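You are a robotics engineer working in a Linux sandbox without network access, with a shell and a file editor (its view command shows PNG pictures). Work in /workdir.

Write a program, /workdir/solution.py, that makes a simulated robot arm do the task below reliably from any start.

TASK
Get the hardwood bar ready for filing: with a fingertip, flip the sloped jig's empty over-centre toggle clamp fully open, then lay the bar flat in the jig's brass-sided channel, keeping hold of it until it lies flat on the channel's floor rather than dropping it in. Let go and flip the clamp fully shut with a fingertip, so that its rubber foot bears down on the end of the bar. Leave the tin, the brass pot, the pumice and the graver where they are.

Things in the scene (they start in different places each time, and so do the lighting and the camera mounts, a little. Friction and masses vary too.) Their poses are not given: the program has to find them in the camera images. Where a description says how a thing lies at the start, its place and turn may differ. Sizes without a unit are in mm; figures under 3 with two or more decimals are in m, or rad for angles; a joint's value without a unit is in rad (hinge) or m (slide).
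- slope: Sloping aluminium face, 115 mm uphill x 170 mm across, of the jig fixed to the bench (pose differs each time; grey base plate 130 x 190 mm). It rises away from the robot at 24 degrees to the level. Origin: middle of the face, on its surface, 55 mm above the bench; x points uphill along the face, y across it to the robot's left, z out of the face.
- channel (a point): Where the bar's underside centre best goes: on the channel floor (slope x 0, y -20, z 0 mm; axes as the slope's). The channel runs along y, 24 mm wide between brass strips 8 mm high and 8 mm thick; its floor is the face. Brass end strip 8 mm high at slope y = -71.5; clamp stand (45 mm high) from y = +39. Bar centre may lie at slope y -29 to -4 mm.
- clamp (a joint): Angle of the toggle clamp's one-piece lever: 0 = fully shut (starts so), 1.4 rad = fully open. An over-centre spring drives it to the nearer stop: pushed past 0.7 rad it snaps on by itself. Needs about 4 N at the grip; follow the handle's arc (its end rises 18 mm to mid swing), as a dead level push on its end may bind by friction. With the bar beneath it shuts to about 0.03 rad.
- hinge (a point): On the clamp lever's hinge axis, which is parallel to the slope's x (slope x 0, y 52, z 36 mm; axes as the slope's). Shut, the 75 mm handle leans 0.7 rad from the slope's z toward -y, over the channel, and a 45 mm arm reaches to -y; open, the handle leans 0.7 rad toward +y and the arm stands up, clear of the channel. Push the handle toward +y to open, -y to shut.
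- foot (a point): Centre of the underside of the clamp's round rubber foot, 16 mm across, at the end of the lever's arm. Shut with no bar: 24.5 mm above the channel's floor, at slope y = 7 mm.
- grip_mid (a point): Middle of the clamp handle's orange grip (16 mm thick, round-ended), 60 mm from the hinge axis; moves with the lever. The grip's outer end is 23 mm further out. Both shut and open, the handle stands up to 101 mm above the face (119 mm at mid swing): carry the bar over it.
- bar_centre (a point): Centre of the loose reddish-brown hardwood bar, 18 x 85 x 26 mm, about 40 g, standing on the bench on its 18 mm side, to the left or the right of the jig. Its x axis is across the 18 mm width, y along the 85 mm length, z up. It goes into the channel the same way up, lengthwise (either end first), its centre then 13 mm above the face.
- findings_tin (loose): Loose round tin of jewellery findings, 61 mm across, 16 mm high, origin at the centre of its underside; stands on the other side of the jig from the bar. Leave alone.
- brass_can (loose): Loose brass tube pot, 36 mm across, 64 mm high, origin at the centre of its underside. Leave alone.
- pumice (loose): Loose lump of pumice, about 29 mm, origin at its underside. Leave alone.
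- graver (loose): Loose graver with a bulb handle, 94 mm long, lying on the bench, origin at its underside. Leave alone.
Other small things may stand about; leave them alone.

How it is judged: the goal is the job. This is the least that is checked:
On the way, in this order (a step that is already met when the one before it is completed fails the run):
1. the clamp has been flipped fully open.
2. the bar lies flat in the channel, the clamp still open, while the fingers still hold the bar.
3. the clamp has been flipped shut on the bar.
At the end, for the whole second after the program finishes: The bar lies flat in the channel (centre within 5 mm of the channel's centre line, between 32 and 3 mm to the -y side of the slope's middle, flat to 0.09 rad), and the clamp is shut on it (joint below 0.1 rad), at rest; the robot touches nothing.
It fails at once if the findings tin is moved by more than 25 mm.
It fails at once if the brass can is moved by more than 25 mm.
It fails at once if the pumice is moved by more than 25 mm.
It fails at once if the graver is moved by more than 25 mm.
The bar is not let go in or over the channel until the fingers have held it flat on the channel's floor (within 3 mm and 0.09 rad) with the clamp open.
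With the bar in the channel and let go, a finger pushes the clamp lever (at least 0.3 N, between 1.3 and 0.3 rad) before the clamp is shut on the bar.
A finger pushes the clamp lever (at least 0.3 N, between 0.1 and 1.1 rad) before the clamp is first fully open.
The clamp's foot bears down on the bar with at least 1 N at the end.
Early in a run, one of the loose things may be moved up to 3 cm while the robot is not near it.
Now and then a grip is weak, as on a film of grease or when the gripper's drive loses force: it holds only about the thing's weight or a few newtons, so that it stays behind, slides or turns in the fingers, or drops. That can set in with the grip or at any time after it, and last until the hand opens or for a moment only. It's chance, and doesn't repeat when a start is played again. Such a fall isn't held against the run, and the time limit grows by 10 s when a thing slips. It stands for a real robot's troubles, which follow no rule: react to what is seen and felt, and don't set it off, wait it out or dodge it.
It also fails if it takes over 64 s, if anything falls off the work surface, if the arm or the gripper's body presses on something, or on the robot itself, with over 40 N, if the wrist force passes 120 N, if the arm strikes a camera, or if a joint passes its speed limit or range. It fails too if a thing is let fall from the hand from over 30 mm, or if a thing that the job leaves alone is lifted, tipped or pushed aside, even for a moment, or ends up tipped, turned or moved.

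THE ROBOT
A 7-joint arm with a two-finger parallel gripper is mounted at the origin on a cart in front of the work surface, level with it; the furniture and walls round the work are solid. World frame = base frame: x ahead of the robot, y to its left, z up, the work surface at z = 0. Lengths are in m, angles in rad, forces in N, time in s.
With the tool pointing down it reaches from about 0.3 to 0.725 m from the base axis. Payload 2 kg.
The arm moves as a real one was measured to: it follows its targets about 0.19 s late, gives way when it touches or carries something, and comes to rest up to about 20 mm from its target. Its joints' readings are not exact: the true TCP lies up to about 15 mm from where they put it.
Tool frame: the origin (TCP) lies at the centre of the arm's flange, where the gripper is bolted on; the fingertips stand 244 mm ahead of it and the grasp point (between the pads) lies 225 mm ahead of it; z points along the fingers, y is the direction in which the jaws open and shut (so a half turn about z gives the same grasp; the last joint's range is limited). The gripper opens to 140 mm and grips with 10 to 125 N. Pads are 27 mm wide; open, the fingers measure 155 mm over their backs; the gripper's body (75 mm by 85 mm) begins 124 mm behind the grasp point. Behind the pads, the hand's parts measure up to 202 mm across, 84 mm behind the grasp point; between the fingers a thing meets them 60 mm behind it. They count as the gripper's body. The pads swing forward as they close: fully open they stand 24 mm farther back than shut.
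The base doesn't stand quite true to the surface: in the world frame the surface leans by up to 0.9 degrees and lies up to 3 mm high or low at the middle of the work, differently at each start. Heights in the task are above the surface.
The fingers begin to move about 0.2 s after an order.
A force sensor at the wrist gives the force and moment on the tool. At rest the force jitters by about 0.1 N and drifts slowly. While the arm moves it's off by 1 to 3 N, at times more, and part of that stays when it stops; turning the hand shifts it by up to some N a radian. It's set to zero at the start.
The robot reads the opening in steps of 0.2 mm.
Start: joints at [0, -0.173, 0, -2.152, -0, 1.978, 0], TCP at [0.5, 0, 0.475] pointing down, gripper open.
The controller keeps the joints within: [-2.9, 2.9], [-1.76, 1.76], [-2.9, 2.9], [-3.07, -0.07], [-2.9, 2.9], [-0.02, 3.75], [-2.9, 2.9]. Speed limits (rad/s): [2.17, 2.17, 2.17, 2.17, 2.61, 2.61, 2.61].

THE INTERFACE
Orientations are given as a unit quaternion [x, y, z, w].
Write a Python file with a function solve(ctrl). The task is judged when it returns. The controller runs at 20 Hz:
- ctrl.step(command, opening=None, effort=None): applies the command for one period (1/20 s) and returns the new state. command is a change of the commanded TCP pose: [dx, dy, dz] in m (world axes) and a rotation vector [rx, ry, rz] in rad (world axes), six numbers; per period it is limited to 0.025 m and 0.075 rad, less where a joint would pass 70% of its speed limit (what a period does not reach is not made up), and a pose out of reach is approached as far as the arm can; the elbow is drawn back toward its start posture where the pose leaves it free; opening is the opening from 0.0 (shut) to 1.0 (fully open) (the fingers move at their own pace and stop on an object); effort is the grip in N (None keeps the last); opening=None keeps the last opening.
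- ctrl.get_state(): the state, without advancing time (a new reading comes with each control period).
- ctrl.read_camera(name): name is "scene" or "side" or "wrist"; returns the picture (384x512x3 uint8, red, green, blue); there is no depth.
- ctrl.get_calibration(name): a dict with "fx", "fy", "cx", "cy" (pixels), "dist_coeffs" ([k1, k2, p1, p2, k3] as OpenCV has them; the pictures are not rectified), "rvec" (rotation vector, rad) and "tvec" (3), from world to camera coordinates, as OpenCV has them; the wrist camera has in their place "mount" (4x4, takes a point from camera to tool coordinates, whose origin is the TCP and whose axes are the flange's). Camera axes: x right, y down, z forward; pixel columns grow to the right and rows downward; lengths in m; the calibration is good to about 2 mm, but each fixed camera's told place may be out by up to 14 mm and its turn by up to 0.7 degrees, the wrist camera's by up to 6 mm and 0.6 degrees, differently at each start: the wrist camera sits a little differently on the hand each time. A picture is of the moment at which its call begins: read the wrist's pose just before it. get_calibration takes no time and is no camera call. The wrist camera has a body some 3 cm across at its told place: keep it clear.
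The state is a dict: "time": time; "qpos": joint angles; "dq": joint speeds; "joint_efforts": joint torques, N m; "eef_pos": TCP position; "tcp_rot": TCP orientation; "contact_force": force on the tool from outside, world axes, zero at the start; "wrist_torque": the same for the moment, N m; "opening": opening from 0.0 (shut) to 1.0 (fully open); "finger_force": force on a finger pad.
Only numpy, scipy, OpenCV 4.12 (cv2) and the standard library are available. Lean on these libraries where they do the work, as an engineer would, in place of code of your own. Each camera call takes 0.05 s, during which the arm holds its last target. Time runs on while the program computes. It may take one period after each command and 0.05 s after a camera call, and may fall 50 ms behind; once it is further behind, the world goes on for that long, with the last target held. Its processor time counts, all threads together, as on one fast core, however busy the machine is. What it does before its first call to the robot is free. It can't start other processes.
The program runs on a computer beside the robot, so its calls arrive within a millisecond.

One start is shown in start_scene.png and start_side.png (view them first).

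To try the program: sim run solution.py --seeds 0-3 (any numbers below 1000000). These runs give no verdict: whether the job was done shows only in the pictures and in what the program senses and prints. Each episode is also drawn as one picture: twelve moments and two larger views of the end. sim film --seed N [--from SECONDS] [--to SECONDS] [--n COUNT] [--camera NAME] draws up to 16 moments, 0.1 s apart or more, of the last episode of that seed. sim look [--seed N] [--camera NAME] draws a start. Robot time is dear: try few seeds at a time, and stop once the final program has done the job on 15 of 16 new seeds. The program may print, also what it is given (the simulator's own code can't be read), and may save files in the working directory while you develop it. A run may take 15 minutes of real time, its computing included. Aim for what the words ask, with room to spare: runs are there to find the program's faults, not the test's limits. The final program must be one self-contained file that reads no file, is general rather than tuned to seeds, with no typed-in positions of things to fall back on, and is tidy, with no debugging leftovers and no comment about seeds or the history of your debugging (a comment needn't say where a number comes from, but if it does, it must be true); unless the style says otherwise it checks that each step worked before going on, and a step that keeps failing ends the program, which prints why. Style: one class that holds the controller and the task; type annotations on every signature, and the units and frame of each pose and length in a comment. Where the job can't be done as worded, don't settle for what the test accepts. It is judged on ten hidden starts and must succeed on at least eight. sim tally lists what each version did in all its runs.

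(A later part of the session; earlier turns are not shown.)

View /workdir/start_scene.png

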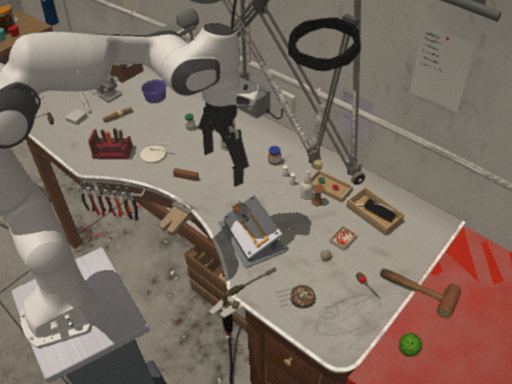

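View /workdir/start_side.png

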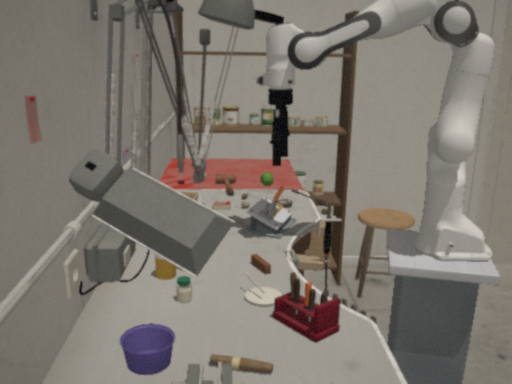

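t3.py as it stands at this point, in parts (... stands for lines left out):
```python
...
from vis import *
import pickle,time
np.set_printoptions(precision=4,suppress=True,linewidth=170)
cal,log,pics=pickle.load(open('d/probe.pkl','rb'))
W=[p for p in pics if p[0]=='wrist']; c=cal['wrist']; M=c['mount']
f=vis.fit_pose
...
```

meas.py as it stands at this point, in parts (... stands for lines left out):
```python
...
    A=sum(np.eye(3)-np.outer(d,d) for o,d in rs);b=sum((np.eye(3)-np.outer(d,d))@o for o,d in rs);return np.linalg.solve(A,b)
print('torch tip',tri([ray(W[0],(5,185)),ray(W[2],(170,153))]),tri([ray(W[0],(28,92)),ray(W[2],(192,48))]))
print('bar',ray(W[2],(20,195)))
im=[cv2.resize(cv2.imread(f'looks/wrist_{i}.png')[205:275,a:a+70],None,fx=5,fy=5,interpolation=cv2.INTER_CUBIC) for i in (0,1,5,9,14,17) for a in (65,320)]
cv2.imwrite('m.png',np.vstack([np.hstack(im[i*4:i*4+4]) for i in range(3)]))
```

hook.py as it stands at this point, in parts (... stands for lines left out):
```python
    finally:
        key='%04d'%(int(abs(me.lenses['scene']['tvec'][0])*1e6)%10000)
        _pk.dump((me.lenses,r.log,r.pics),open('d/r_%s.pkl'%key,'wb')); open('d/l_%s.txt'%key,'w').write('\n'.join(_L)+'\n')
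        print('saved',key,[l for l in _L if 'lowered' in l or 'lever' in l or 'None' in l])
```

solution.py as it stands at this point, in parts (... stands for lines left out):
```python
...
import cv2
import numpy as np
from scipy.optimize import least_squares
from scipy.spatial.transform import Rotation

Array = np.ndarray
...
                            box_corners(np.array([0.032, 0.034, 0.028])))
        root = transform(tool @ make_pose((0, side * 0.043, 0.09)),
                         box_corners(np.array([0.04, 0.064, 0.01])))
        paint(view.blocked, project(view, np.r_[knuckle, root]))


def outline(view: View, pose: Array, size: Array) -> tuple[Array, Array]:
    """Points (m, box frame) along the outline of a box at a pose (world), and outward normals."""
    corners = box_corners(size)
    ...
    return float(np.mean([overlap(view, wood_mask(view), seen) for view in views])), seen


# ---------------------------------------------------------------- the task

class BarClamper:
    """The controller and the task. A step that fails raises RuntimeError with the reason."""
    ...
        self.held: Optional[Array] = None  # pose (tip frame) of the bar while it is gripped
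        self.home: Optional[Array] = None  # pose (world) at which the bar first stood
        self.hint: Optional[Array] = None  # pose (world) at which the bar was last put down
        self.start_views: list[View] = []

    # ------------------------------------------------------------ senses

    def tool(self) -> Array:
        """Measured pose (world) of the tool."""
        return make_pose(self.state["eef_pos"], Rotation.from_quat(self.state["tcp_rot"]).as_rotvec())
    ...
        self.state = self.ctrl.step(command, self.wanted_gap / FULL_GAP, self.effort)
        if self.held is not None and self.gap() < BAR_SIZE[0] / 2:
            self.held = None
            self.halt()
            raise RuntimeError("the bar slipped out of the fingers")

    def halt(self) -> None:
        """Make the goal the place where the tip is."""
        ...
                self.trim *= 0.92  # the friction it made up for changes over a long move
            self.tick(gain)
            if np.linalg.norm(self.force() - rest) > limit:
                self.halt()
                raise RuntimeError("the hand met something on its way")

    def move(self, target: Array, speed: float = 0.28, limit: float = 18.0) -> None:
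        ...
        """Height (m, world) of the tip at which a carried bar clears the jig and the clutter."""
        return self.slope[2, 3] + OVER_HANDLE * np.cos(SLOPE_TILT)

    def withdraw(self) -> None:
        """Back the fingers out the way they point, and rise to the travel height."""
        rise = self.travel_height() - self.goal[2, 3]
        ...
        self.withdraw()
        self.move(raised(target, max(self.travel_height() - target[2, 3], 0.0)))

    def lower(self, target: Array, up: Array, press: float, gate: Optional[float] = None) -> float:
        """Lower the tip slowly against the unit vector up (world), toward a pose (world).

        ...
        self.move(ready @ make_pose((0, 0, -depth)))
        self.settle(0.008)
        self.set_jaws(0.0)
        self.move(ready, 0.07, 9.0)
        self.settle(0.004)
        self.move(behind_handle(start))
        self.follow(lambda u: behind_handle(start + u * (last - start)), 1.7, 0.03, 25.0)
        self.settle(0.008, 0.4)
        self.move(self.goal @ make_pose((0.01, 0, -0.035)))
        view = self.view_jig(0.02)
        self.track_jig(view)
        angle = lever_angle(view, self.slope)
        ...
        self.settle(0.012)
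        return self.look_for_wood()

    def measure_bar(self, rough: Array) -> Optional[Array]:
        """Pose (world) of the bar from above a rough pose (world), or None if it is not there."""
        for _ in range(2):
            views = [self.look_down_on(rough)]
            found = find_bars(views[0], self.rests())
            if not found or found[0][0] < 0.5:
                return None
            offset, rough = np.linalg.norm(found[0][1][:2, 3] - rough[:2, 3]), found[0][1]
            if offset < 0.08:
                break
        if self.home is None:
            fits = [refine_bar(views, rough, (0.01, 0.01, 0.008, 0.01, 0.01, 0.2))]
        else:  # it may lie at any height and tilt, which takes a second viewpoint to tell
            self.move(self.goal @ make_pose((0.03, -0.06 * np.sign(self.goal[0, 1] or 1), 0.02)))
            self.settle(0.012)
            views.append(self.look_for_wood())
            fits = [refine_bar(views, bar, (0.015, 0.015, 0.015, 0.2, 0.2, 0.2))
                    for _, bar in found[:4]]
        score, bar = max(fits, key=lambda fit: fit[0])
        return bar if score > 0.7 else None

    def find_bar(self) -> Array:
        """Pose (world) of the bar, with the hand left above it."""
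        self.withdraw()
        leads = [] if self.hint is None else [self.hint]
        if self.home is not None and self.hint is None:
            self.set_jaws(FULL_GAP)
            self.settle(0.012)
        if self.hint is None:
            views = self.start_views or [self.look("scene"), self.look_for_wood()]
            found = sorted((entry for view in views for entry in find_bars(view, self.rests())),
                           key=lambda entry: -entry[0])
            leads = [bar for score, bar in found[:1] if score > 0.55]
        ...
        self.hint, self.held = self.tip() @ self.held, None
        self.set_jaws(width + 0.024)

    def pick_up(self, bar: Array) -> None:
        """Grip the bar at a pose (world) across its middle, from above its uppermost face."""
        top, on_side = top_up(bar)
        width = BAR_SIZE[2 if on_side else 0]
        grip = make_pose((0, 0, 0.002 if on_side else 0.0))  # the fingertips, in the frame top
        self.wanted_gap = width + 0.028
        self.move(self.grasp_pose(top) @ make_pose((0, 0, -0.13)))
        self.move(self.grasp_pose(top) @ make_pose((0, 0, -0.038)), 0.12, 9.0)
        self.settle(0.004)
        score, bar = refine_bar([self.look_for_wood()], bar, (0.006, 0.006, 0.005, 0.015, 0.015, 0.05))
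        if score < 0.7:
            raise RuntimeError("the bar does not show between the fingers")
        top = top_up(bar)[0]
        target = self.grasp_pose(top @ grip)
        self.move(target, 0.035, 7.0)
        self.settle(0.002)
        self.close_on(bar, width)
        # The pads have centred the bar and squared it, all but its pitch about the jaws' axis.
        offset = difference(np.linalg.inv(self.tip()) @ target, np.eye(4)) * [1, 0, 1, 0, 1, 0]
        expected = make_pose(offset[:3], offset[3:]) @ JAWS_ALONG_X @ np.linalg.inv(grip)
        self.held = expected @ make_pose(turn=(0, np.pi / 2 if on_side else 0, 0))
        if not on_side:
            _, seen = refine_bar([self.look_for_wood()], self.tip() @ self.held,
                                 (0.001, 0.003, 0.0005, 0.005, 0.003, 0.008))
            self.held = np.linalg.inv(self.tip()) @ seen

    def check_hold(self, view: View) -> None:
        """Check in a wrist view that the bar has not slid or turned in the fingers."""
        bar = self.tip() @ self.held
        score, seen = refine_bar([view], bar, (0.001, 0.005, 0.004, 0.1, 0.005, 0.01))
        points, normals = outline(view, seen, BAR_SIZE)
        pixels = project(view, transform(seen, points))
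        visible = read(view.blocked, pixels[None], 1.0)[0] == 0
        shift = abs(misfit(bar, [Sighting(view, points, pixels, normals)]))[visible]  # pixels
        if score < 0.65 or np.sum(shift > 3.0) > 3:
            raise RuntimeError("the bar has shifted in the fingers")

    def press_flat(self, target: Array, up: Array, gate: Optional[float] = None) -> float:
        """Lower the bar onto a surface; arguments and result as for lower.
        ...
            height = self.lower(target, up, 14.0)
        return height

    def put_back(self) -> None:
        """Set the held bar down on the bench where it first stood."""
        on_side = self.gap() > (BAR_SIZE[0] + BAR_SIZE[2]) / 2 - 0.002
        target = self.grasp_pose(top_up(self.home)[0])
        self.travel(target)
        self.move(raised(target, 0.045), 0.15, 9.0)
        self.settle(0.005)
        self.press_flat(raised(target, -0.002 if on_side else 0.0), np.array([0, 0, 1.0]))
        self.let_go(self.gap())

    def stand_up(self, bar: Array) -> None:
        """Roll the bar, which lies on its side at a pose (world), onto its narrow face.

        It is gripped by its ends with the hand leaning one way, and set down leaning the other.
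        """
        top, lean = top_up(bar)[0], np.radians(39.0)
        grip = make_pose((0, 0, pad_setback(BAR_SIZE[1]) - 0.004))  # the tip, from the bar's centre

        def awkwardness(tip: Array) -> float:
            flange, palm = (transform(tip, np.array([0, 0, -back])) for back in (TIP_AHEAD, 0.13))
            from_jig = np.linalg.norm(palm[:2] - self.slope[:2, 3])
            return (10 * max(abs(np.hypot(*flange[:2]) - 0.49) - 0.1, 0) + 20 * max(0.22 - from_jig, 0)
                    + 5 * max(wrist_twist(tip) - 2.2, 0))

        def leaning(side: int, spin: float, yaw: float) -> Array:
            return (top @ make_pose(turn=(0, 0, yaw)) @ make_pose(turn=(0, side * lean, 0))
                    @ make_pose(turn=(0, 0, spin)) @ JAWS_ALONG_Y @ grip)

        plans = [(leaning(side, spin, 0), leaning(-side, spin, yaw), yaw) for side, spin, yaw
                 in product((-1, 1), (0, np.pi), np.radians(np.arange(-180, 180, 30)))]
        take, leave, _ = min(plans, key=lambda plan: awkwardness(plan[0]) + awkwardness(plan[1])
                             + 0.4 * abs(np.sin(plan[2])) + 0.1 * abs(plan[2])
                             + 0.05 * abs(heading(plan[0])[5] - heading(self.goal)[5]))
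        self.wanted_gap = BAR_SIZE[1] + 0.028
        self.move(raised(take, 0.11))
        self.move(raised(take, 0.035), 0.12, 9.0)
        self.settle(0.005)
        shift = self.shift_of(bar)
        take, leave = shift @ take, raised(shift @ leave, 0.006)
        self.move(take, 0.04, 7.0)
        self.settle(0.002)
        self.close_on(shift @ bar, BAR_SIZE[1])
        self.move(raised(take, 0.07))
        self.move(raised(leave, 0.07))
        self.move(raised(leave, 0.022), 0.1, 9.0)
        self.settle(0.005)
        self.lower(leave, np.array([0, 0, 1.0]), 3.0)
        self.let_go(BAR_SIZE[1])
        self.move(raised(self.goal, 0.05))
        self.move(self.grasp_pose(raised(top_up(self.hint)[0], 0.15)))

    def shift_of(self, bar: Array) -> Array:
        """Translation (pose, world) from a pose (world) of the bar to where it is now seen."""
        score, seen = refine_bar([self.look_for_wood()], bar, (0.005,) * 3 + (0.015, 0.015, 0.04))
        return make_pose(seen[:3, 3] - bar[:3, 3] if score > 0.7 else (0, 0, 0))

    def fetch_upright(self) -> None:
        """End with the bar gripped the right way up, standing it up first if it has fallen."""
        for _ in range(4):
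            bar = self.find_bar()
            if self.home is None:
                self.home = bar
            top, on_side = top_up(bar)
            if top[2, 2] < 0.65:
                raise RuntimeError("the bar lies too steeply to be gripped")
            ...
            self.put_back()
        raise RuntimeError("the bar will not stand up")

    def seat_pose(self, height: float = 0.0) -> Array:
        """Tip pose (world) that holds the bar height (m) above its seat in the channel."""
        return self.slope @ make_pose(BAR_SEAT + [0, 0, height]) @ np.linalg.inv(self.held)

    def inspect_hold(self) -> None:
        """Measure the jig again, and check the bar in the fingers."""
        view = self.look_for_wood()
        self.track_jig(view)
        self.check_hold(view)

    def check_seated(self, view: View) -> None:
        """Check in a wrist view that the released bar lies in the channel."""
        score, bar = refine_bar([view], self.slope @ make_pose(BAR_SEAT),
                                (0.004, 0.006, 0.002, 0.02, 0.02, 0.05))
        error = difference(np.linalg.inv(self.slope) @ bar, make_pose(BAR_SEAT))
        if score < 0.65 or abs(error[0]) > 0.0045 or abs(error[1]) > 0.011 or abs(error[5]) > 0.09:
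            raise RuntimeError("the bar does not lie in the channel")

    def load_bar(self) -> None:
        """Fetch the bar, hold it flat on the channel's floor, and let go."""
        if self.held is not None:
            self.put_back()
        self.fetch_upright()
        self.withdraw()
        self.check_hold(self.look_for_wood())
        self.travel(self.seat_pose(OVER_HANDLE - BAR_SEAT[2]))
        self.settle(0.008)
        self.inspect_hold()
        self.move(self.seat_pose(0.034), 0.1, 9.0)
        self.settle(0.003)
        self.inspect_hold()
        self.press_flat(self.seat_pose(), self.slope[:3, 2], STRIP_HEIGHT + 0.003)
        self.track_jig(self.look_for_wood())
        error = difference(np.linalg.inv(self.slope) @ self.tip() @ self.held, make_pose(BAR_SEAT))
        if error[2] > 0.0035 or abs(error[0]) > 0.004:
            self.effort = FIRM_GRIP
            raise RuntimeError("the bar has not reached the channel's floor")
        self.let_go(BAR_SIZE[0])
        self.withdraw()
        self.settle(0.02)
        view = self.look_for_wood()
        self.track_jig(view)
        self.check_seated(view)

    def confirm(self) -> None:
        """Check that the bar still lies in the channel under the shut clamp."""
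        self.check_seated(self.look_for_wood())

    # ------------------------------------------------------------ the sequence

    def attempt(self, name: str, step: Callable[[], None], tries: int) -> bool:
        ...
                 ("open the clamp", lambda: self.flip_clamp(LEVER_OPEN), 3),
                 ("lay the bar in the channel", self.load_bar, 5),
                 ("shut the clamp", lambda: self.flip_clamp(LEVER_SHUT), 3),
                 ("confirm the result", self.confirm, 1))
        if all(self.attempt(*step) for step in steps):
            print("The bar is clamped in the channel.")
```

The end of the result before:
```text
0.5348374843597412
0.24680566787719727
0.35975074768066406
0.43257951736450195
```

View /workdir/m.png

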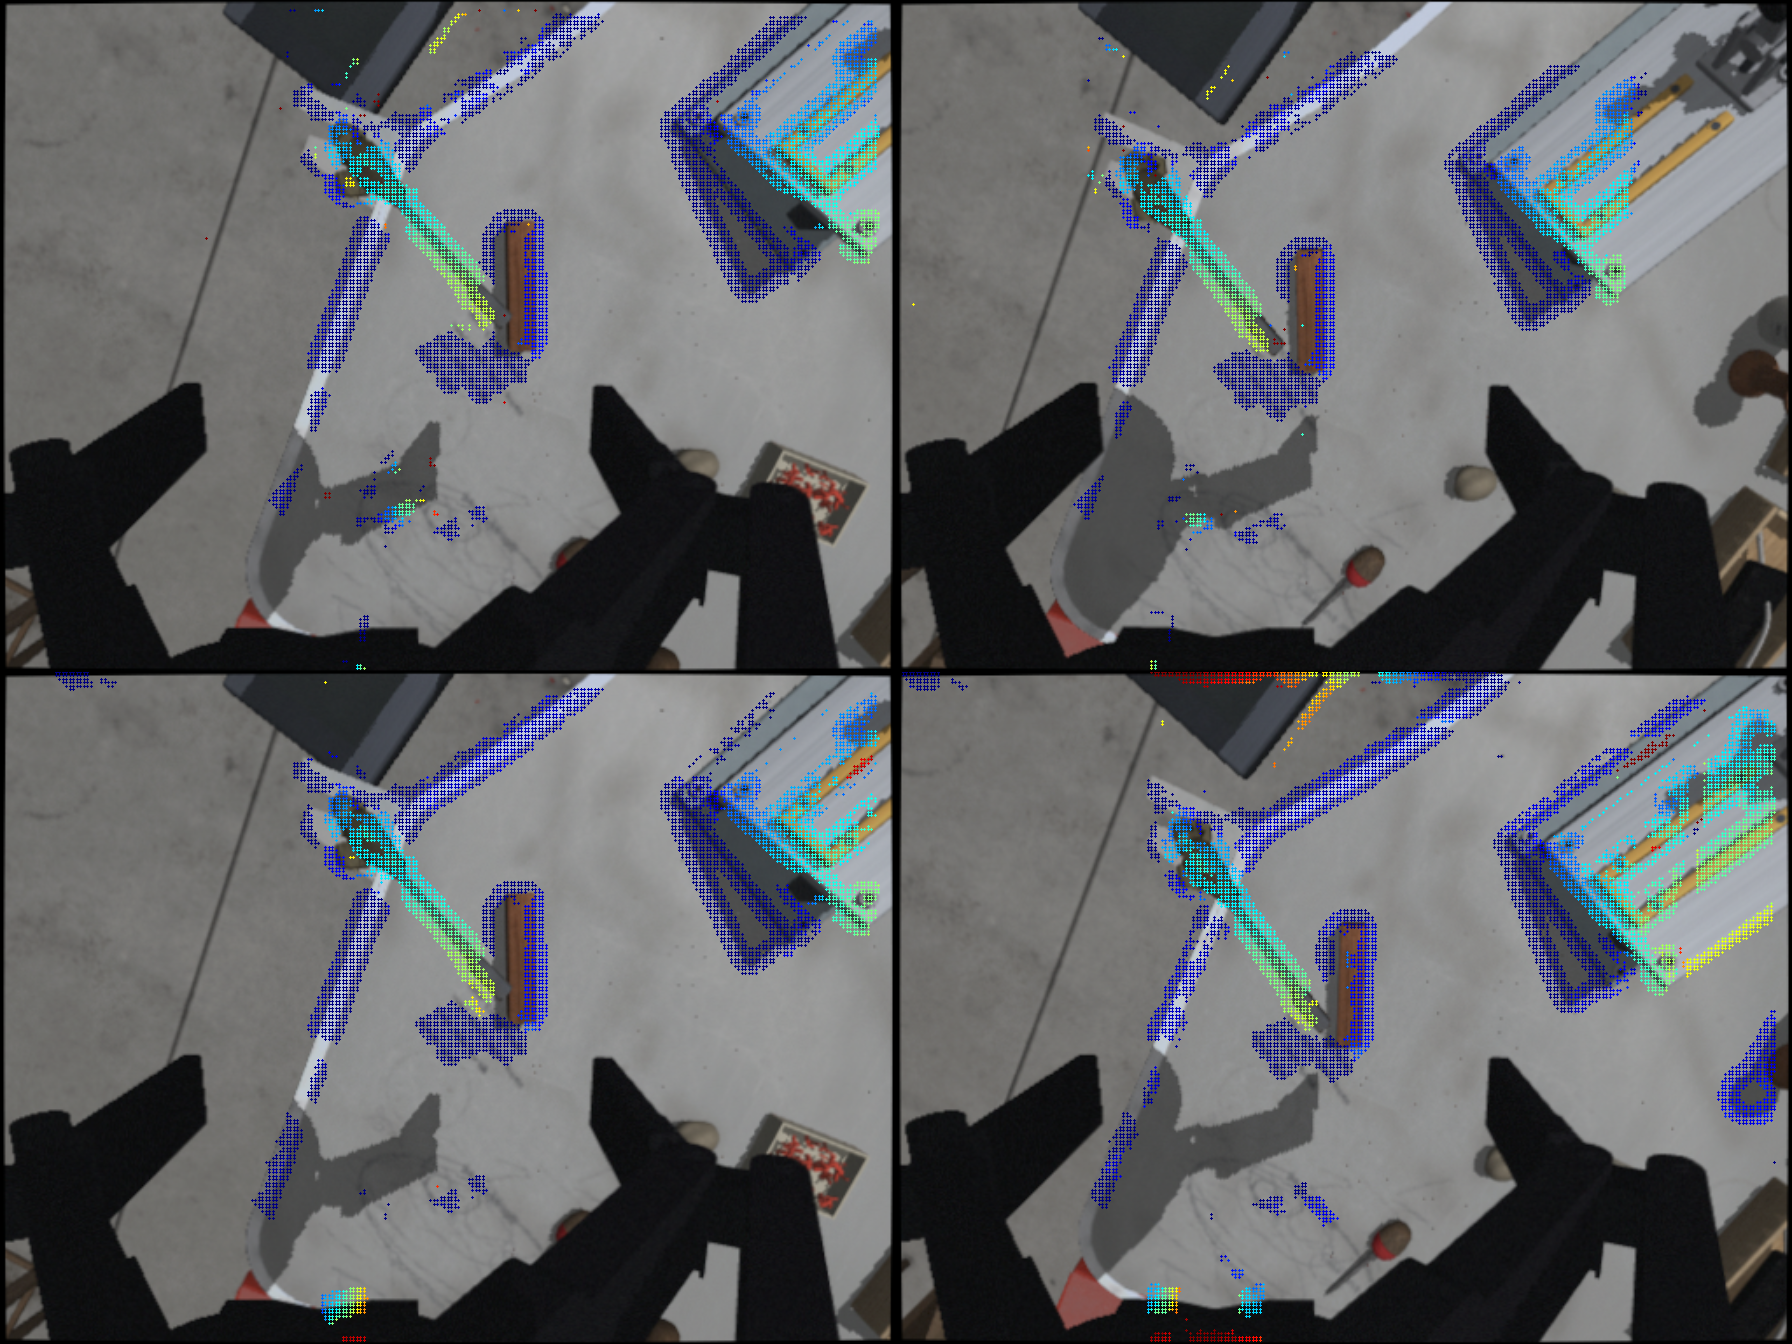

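```bash
cd /workdir; python3 - <<'E'
s=open('solution.py').read()
def rep(a,b):
    global s
    assert s.count(a)==1,(s.count(a),a); s=s.replace(a,b)
def between(a,b,new):
    global s
    i=s.index(a);j=s.index(b,i); s=s[:i]+new+s[j:]
rep("from scipy.spatial.transform import Rotation","from scipy.spatial import KDTree\nfrom scipy.spatial.transform import Rotation")
rep('''        paint(view.blocked, project(view, np.r_[knuckle, root]))
''','''        paint(view.blocked, project(view, np.r_[knuckle, root]))
    palm = transform(tool @ make_pose((0, 0, 0.085)), box_corners(np.array([0.06, 0.09, 0.02])))
    paint(view.blocked, project(view, palm))
''')
rep('''# ---------------------------------------------------------------- the task
''','''# ---------------------------------------------------------------- keeping clear of the clutter

def find_obstacles(views: Sequence[View], centre: Array) -> Array:
    """Points (m, world) on the edges of the things round a point (m, world) on the bench.

    Level planes are swept through three wrist views. An edge lies at the height where two views
    clearly agree on it and the third does not show bare bench.
    """
    size, unseen = 256, 10.0
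    details = []
    for view in views:
        grey, wood = cv2.log(view.rgb.mean(axis=2) + 15), woodiness(view)
        grey += wood * (cv2.blur(grey, (61, 61)) - grey)  # fade the bar, to see what is over it
        detail = cv2.GaussianBlur(grey, (0, 0), 1.0) - cv2.GaussianBlur(grey, (0, 0), 3.0)
        hidden = cv2.dilate(view.blocked, np.ones((13, 13)), borderValue=1.0)
        details.append(np.where(hidden > 0, np.float32(unseen), detail))
    eye = np.mean([view.eye for view in views], axis=0)
    heights = centre[2] + np.arange(-0.02, 0.165, 0.005)
    grids, layers = [], []  # grids: from a layer's pixels to world (m), along rays from the eye
    for height in heights:
        share = (eye[2] - height) / (eye[2] - centre[2])
        step = 0.0014 * share
        corner = eye + share * (centre - eye) - [step * size / 2, step * size / 2, 0]
        grids.append(np.array([[step, 0, corner[0]], [0, step, corner[1]], [0, 0, height], [0, 0, 1]]))
        warped = [cv2.warpPerspective(detail, view.matrix @ grids[-1], (size, size), borderValue=unseen,
                                      flags=cv2.INTER_LINEAR | cv2.WARP_INVERSE_MAP)
                  for view, detail in zip(views, details)]
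        images = warped + [warped[k - 1] - warped[k - 2] for k in range(3)]
        layers.append([cv2.blur(abs(image), (5, 5))[::2, ::2] for image in images])
    energies, mismatches = np.split(np.swapaxes(layers, 0, 1), 2)
    points = []
    for third in range(3):
        energy = np.maximum(energies[third - 1], energies[third - 2])
        costs = np.where((energy > 0.015) & (energy < 0.3), mismatches[third] / (energy + 0.005), 2)
        best, least = costs.argmin(axis=0), costs.min(axis=0)
        rival = np.where(abs(heights[:, None, None] - heights[best]) > 0.022, costs, 2).min(axis=0)
        witness = np.take_along_axis(energies[third], best[None], axis=0)[0]
        rows, columns = np.nonzero((least < 0.4) & (least < 0.55 * rival) & (witness > 0.012))
        pixels = np.c_[2 * columns, 2 * rows, np.ones(len(rows))]
        points.append(np.einsum("nij,nj->ni", np.array(grids)[best[rows, columns], :3], pixels))
    points = np.concatenate(points)
    points = points[KDTree(points).query_ball_point(points, 0.007, return_length=True) >= 10]
    return np.unique(np.round(points / 0.004), axis=0) * 0.004


def box_distance(points: Array, half_size: Array) -> Array:
    """Distance (m) of points (m, box frame) from a box centred on its frame."""
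    return np.linalg.norm(np.maximum(abs(points) - half_size, 0), axis=-1)


def crowding(route: Sequence[Array], bar: Array, gap: float, obstacles: Array) -> float:
    """By how much (m) the hand and the bar fall short of the room they should have on a route.

    The route's tip poses (world) share one orientation; at the last, the bar is at its pose
    (world). gap is the jaws' opening (m), and the obstacles are points (m, world).
    """
    ends = np.array([pose[:3, 3] - route[-1][:3, 3] for pose in route])
    shifts = np.concatenate([np.linspace(a, b, int(np.linalg.norm(b - a) / 0.025) + 2)
                             for a, b in zip(ends, ends[1:])])
    points = obstacles - shifts[:, None]
    margins = np.interp(obstacles[:, 2] - bar[2, 3], (0.02, 0.06), (0.008, 0.028))
    hand = ((0.025, 0.0135, gap / 2 + PAD_THICKNESS, 0.025),  # m, tip frame: how far back a
            (0.058, 0.016, gap / 2 + 0.02, 0.013),            # part's centre is, and its half size
            (0.105, 0.02, max(gap / 2 + 0.033, 0.064), 0.045),
            (0.2, 0.04, 0.045, 0.06))
    local = transform(np.linalg.inv(route[-1]), points)
    room = np.min([box_distance(local + [0, 0, back], np.array(half)) for back, *half in hand], axis=0)
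    lifted = transform(np.linalg.inv(bar), points[shifts[:, 2] > 0.015])
    return max(np.max(margins - room, initial=0.0),
               np.max(margins - 0.01 - box_distance(lifted, BAR_SIZE / 2), initial=0.0))


def plan_route(grips: Sequence[tuple[float, Array]], bar: Array, gap: float, obstacles: Array,
               height: float) -> tuple[float, list[Array]]:
    """The best way down from a height (m, world) to one of the grips, and its cost (m).

    A grip is a penalty (m) and a tip pose (world); the other arguments are as for crowding. The
    route's tip poses (world) lead down, sideways in under any overhang, and along the fingers.
    """
    sidesteps = [np.zeros(3)] + [length * np.array([np.cos(angle), np.sin(angle), 0])
                                 for length in (0.04, 0.08) for angle in np.arange(8) * np.pi / 4]
    options = [(penalty + 0.04 * np.linalg.norm(sidestep), tip, sidestep)
               for penalty, tip in grips if wrist_twist(tip) < 2.65 for sidestep in sidesteps]
    best_cost, best = np.inf, []
    for penalty, tip, sidestep in sorted(options, key=lambda option: option[0]):
        if penalty >= best_cost:
            break
        near = tip @ make_pose((0, 0, -0.034))
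        aside = make_pose(sidestep) @ near
        high = raised(aside, max(height - aside[2, 3], 0.0))
        route = [high, aside, near, tip] if sidestep.any() else [high, near, tip]
        reach = np.hypot(*(high @ np.linalg.inv(TIP))[:2, 3])  # m, of the flange
        overreach = max(reach - 0.72 + 0.06 * np.linalg.norm(tip[:2, 2]), 0.34 - reach, 0.0)
        cost = penalty + 0.3 * overreach + crowding(route, bar, gap, obstacles)
        if cost < best_cost:
            best_cost, best = cost, route
    return best_cost, best


# ---------------------------------------------------------------- the task
''')
rep('''        self.start_views: list[View] = []
''','''        self.start_views: list[View] = []
        self.obstacles = self.home_obstacles = np.empty((0, 3))  # m, world: seen round bar and home
        self.bumps = np.empty((0, 3))  # m, world: where the hand has met something unseen
        self.trail: list[Array] = []  # tip poses (world) that lead back up to the travel height
''')
rep('''                self.halt()
                raise RuntimeError("the hand met something on its way")
''','''                self.recoil()
                raise RuntimeError("the hand met something on its way")

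    def recoil(self) -> None:
        """Note where the hand has met something, and ease off the way it is pushed."""
        fingers = self.held is None and self.state["finger_force"] > 2.0
        across, back = (0.004, 0.0) if fingers else (0.025, 0.06)  # m: fingertips, or knuckles
        spots = np.array([[0, side * (self.gap() / 2 + across), -back] for side in (-1, 1)])
        self.bumps = np.r_[self.bumps, transform(self.tip(), spots)]
        self.halt()
        self.goal = make_pose(0.01 * self.force() / np.linalg.norm(self.force())) @ self.goal
        for _ in range(2 * LAG_PERIODS):
            self.tick()
''')
between("    def withdraw(self)","    def lower(",'''    def descend(self, target: Array, speed: float = 0.09) -> None:
        """Move warily to a tip pose (world) among things, at speed (m/s), noting the way back."""
        self.trail.append(self.goal)
        self.move(target, speed, 8.0)

    def withdraw(self) -> None:
        """Go back up the way the hand came down."""
        while self.trail:
            self.move(self.trail[-1], 0.15)
            self.trail.pop()

    def travel(self, target: Array) -> None:
        """Go at the travel height to a tip pose (world), or to the place straight above it."""
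        self.withdraw()
        if self.goal[2, 3] < self.travel_height() - 0.03:
            self.move(raised(self.goal, self.travel_height() - self.goal[2, 3]), 0.15)
        self.move(raised(target, max(self.travel_height() - target[2, 3], 0.0)))

    def approach(self, route: Sequence[Array]) -> None:
        """Follow a planned route of tip poses (world), all but its last leg."""
        self.travel(route[0])
        self.settle(0.008)
        for waypoint in route[1:-1]:
            self.descend(waypoint)
        self.settle(0.004)

''')
rep('''        self.move(ready, 0.07, 9.0)
''','''        self.descend(ready, 0.07)
''')
rep('''        self.move(self.goal @ make_pose((0.01, 0, -0.035)))
''','''        self.trail = []
        self.move(self.goal @ make_pose((0.01, 0, -0.035)))
''')
between("    def measure_bar(","    def find_bar(",'''    def measure_bar(self, rough: Array) -> Optional[Array]:
        """Pose (world) of the bar near a rough pose (world), or None; maps the clutter round it."""
        for _ in range(2):
            views = [self.look_down_on(rough)]
            found = find_bars(views[0], self.rests())
            if not found or found[0][0] < 0.4:
                return None
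            offset, rough = np.linalg.norm(found[0][1][:2, 3] - rough[:2, 3]), found[0][1]
            if offset < 0.06:
                break
        start, inward = self.goal, -np.sign(self.goal[:2, 3] @ self.goal[:2, 1] or 1)
        for step in ((0.045, 0.025 * inward, 0), (0, 0.05 * inward, 0)):  # m, tip frame
            self.move(start @ make_pose(step))
            self.settle(0.015)
            views.append(self.look_for_wood())
        if self.home is None:
            fits = [refine_bar(views, rough, (0.01, 0.01, 0.008, 0.01, 0.01, 0.2))]
        else:  # after a fall it may lie at any height and tilt
            fits = [refine_bar(views, bar, (0.015, 0.015, 0.015, 0.2, 0.2, 0.2))
                    for _, bar in found[:4]]
        score, bar = max(fits, key=lambda fit: fit[0])
        if score < 0.6:
            return None
        points = find_obstacles(views, np.r_[bar[:2, 3], self.slope[2, 3] - SLOPE_HEIGHT])
        points = np.r_[points, self.bumps]
        above = transform(np.linalg.inv(top_up(bar)[0]), points)[:, 2] > 0.004
        apart = box_distance(transform(np.linalg.inv(bar), points), BAR_SIZE / 2) > 0.014
        self.obstacles = points[above & apart]
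        return bar

''')
between("    def pick_up(","    def check_hold(",'''    def pick_up(self, bar: Array) -> None:
        """Grip the bar, at a pose (world), across its uppermost face, and lift it.

        The grip is upright and central if there is room, else nearer one end and leaning away.
        """
        top, on_side = top_up(bar)
        width = BAR_SIZE[2 if on_side else 0]
        grips = [(0.0, self.grasp_pose(top) @ make_pose((0, 0, -0.002 * on_side)))]
        for spin, along, lean in product((0, np.pi), (0.012, 0.024), np.radians([0, 12, 24, 34])):
            rise = 0.002 * on_side + 0.9 * PAD_WIDTH / 2 * np.sin(lean)  # m: for the pads' low corner
            tip = top @ make_pose(turn=(0, 0, spin)) @ make_pose((0, along, rise), (-lean, 0, 0))
            grips.append((0.004 + 0.1 * along + 0.015 * lean, tip @ JAWS_ALONG_X))
        _, route = plan_route(grips, bar, width + 0.028, self.obstacles, self.travel_height())
        self.wanted_gap = width + 0.028
        self.approach(route)
        grip = np.linalg.inv(bar) @ route[-1]  # tip pose, bar frame
        bar = self.measure_closely(bar)
        self.descend(bar @ grip, 0.035)
        self.settle(0.002)
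        self.close_on(bar, width)
        # The pads have centred the bar and squared it, all but its pitch about the jaws' axis.
        offset = difference(self.held @ grip, np.eye(4)) * [1, 0, 1, 0, 1, 0]
        self.held = make_pose(offset[:3], offset[3:]) @ np.linalg.inv(grip)
        if not on_side:
            _, seen = refine_bar([self.look_for_wood()], self.tip() @ self.held,
                                 (0.001, 0.003, 0.0005, 0.005, 0.003, 0.008))
            self.held = np.linalg.inv(self.tip()) @ seen
        self.withdraw()

    def measure_closely(self, bar: Array) -> Array:
        """Pose (world) of the bar just beyond the fingers, given a nearly right one (world)."""
        score, bar = refine_bar([self.look_for_wood()], bar, (0.006, 0.006, 0.005, 0.015, 0.015, 0.05))
        if score < 0.6:
            raise RuntimeError("the bar does not show between the fingers")
        return bar

''')
between("    def put_back(","    def fetch_upright(",'''    def put_back(self) -> None:
        """Set the held bar down on the bench where it first stood."""
        top, on_side = top_up(self.tip() @ self.held)
        grip = np.linalg.inv(top) @ self.tip()  # tip pose, in the frame of the bar rolled top up
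        width = BAR_SIZE[2 if on_side else 0]
        place = raised(top_up(self.home)[0], (BAR_SIZE[0] - width) / 2)
        grips = [(0.001 * wrist_twist(tip), tip)
                 for tip in (place @ make_pose(turn=(0, 0, spin)) @ grip for spin in (0, np.pi))]
        _, route = plan_route(grips, place, width + 0.024, self.home_obstacles, self.travel_height())
        self.approach(route)
        self.trail.append(self.goal)
        self.press_flat(route[-1], -route[-1][:3, 2])
        self.let_go(width)

    def stand_up(self, bar: Array) -> None:
        """Roll the bar, which lies on its side at a pose (world), onto its narrow face.

        It is gripped by its ends with the hand leaning one way, and set down leaning the other.
        """
        top, lean, gap = top_up(bar)[0], np.radians(39.0), BAR_SIZE[1] + 0.028

        def leaning(side: int, spin: float, yaw: float) -> Array:
            """Tip pose (world) that holds the bar's ends."""
            return (top @ make_pose(turn=(0, 0, yaw)) @ make_pose(turn=(0, side * lean, 0))
                    @ make_pose((0, 0, 0.004 - pad_setback(BAR_SIZE[1])), (0, 0, spin)) @ JAWS_ALONG_Y)

        plans = []
        for side, spin in product((-1, 1), (0, np.pi)):
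            take = leaning(side, spin, 0)
            leaves = [(0.006 * abs(np.sin(yaw)) + 0.001 * abs(yaw), raised(leaning(-side, spin, yaw), 0.006))
                      for yaw in np.radians(np.arange(-180, 180, 45))]
            turning = 0.001 * abs(heading(take)[5] - heading(self.goal)[5])
            plans.append([plan_route(grips, bar, gap, self.obstacles, self.travel_height() - 0.06)
                          for grips in ([(turning, take)], leaves)])
        (_, there), (_, back) = min(plans, key=lambda plan: plan[0][0] + plan[1][0])
        self.wanted_gap = gap
        self.move(there[0])
        self.settle(0.008)
        for waypoint in there[1:-1]:
            self.descend(waypoint)
        self.settle(0.004)
        seen = self.measure_closely(bar)
        shift = make_pose(seen[:3, 3] - bar[:3, 3])
        self.descend(shift @ there[-1], 0.035)
        self.settle(0.002)
        self.close_on(seen, BAR_SIZE[1])
        self.withdraw()
        self.move(back[0])
        self.settle(0.008)
        for waypoint in back[1:-1]:
            self.descend(shift @ waypoint)
        self.trail.append(self.goal)
        self.lower(shift @ back[-1], -back[-1][:3, 2], 3.0)
        self.let_go(BAR_SIZE[1])

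''')
rep("                self.home = bar\n","                self.home, self.home_obstacles = bar, self.obstacles\n")
between("    def seat_pose(","    def inspect_hold(",'''    def seat_pose(self, height: float = 0.0) -> Array:
        """Tip pose (world) that holds the bar height (m) above its seat in the channel.

        The wrist camera goes away from the clamp, unless the hand is off centre: then that does.
        """
        grip = top_up(self.tip() @ self.held)[0]
        grip = np.linalg.inv(grip) @ self.tip()  # tip pose, bar frame
        off_centre = (grip @ np.linalg.inv(TIP))[1, 3]
        end_for_end = off_centre > 0 if abs(off_centre) > 0.008 else grip[1, 0] < 0
        return self.slope @ make_pose(BAR_SEAT + [0, 0, height], (0, 0, np.pi * end_for_end)) @ grip

''')
between("    def load_bar(","    def confirm(",'''    def load_bar(self) -> None:
        """Fetch the bar, hold it flat on the channel's floor, and let go."""
        if self.held is not None:
            self.put_back()
        self.fetch_upright()
        self.check_hold(self.look_for_wood())
        self.travel(self.seat_pose(OVER_HANDLE - BAR_SEAT[2]))
        self.settle(0.008)
        self.inspect_hold()
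        self.descend(self.seat_pose(0.032))
        self.settle(0.003)
        self.inspect_hold()
        self.trail.append(self.goal)
        self.press_flat(self.seat_pose(), self.slope[:3, 2], STRIP_HEIGHT + 0.003)
        self.track_jig(self.look_for_wood())
        error = transform(np.linalg.inv(self.slope) @ self.tip(), self.held[:3, 3]) - BAR_SEAT
        if error[2] > 0.0035 or abs(error[0]) > 0.004:
            self.effort = FIRM_GRIP
            raise RuntimeError("the bar has not reached the channel's floor")
        self.let_go(BAR_SIZE[0])
        self.withdraw()
        self.wanted_gap = 0.0
        self.track_jig(self.view_jig(0.05))
        self.check_seated()

''')
between("    def confirm(","    # ------------------------------------------------------------ the sequence","")
rep('''    def check_seated(self, view: View) -> None:
        """Check in a wrist view that the released bar lies in the channel."""
        score, bar = refine_bar([view], ''','''    def check_seated(self) -> None:
        """Check, from above the jig, that the released bar lies in the channel."""
        score, bar = refine_bar([self.look_for_wood()], ''')
rep("self.confirm, 1","self.check_seated, 2")
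open('solution.py','w').write(s)
E
cat >> hook.py <<'E'
_pr,_fo=plan_route,find_obstacles
def plan_route(g,b,gap,o,h):
    r=_pr(g,b,gap,o,h)
    if r[1]: _p('plan cost %.1f crowd %.1f n=%d'%(r[0]*1e3,crowding(r[1],b,gap,o)*1e3,len(o)),'legs',len(r[1]),'tip in bar',(np.linalg.inv(b)@r[1][-1])[:3,3]*1e3,'tilt %.0f twist %.1f'%(np.degrees(np.arccos(-r[1][-1][2,2])),wrist_twist(r[1][-1])))
    return r
E
sed -i "s/if 'lowered' in l or/if 'plan' in l or 'lowered' in l or/" hook.py
cat > scan.py <<'E'
from solution import *
import pickle,subprocess,shutil,os
cal,log,pics=pickle.load(open('d/probe.pkl','rb'));c=cal['wrist'];s=pics[0][1]
T=make_pose(s['eef_pos'],Rotation.from_quat(s['tcp_rot']).as_rotvec())
for i in range(100):
    f=f'looks/wrist_{i}.png'
    if not os.path.exists(f): shutil.move(subprocess.check_output(f'sim look --seed {i} --camera wrist',shell=True,text=True).split()[1],f)
    im=cv2.imread(f)[:,:,::-1].copy();M=fit_mount(make_view(im,c,np.eye(4)),c['mount'])
    if M is None: print(i,'NO MOUNT');continue
    v=make_view(im,c,T@M);block_hand(v,T,.14);J=find_jig(v)
    if J is None: print(i,'NO JIG')
    for sc,b in find_bars(v,[(make_pose((0,0,.018)),0)]):
        if sc>.55 and b[1,3]<-.18 and b[0,3]<.56: print(i,round(sc,2),b[:2,3].round(3),round(np.degrees(np.arctan2(b[1,1],b[0,1]))%180))
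E
OMP_NUM_THREADS=1 python3 scan.py
cat solution.py hook.py > dev.py; sim run dev.py --seeds 2; cat $(ls -t d/l_* | head -1)
```

```text
2 0.9 [ 0.487 -0.248] 128
10 0.9 [ 0.507 -0.24 ] 150
27 0.63 [ 0.516 -0.297] 75
44 0.92 [ 0.512 -0.228] 135
69 0.85 [ 0.551 -0.281] 60
72 0.67 [ 0.521 -0.228] 75
96 0.56 [ 0.549 -0.31 ] 75
97 0.89 [ 0.559 -0.289] 60
seed 2: ran (36.82 s, 1.17 s of it while the program computed)
  peaks (forces smoothed over 0.04 s; joint_speed as a share of its limit): {'wrist_N': 11.44, 'joint_speed': 0.74}
  printed:
    The bar is clamped in the channel.
    saved 9259 ['6.8 lever 1.45', '9.8 plan cost 23.3 crowd 9.0 n=1069 legs 4 tip in bar [  0.0 -24.0   4.9] tilt 24 twist 0.4', '25.3 lowered -0.2 [-0.4 -1.7  0.4  2.9 -1.2 -1.2]', '35.4 lever -0.0']
seed 2 drawn, picture: /workdir/pics/film_13_2.png
1 run
1.2 jig 0.009 [  1.8  -0.1   5.7   8.0  -3.6 -13.9]
1.2 > flip_clamp
6.8 jig 0.003 [-0.3  0.5  0.3  1.8 -0.6 -1.0]
6.8 lever 1.45
6.8 > find_bar
9.8 bar 0.95 [ 502.5 -238.9    8.2] [  0.2  -1.8 -10.9  -9.3 -23.7   2.3]
9.8 > pick_up
9.8 plan cost 23.3 crowd 9.0 n=1069 legs 4 tip in bar [  0.0 -24.0   4.9] tilt 24 twist 0.4
15.2 bar 0.97 [ 497.6 -236.0   10.8] [-2.0  5.3  2.7 -2.9 46.3  2.6]
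16.8 > close_on
17.3 gap 15.0 52
17.3 bar 0.98 [ 497.9 -237.1   12.5] [-0.2 -0.1  0.3 -1.9  1.8 -0.5]
19.3 bar 0.98 [ 538.6 -228.4  172.4] [  0.0   0.6   0.1 -93.3   4.1   4.9]
21.3 jig 0.003 [-4.6 -3.7 -0.4  0.3  0.6  4.8]
21.3 bar 0.94 [543.3 -19.3 197.0] [ -0.1   0.6   0.4 -89.7   2.6   2.8]
23.0 jig 0.003 [ 0.3  2.5 -0.7  1.3  1.6  3.3]
23.0 bar 0.97 [577.5 -25.6  99.3] [  0.0   0.5   0.3 -72.9   3.7   6.6]
23.0 > lower
25.3 lowered -0.2 [-0.4 -1.7  0.4  2.9 -1.2 -1.2]
25.3 jig 0.003 [ 0.2 -0.2  0.8  3.0  1.4  0.5]
25.3 > let_go
29.4 jig 0.003 [ 3.9  1.2  0.7 -0.8 -2.1 -7.9]
29.4 bar 0.95 [593.5 -25.7  70.3] [ -2.9  -0.4  -1.6   1.6 -67.1   4.7]
29.4 > flip_clamp
35.4 jig 0.003 [ 0.2  0.4 -0.2 -0.4 -1.1 -1.0]
35.4 lever -0.0
35.5 bar 0.90 [594.1 -25.4  70.6] [ -2.4  -0.3  -1.3   5.6 -67.4  -8.0]
```

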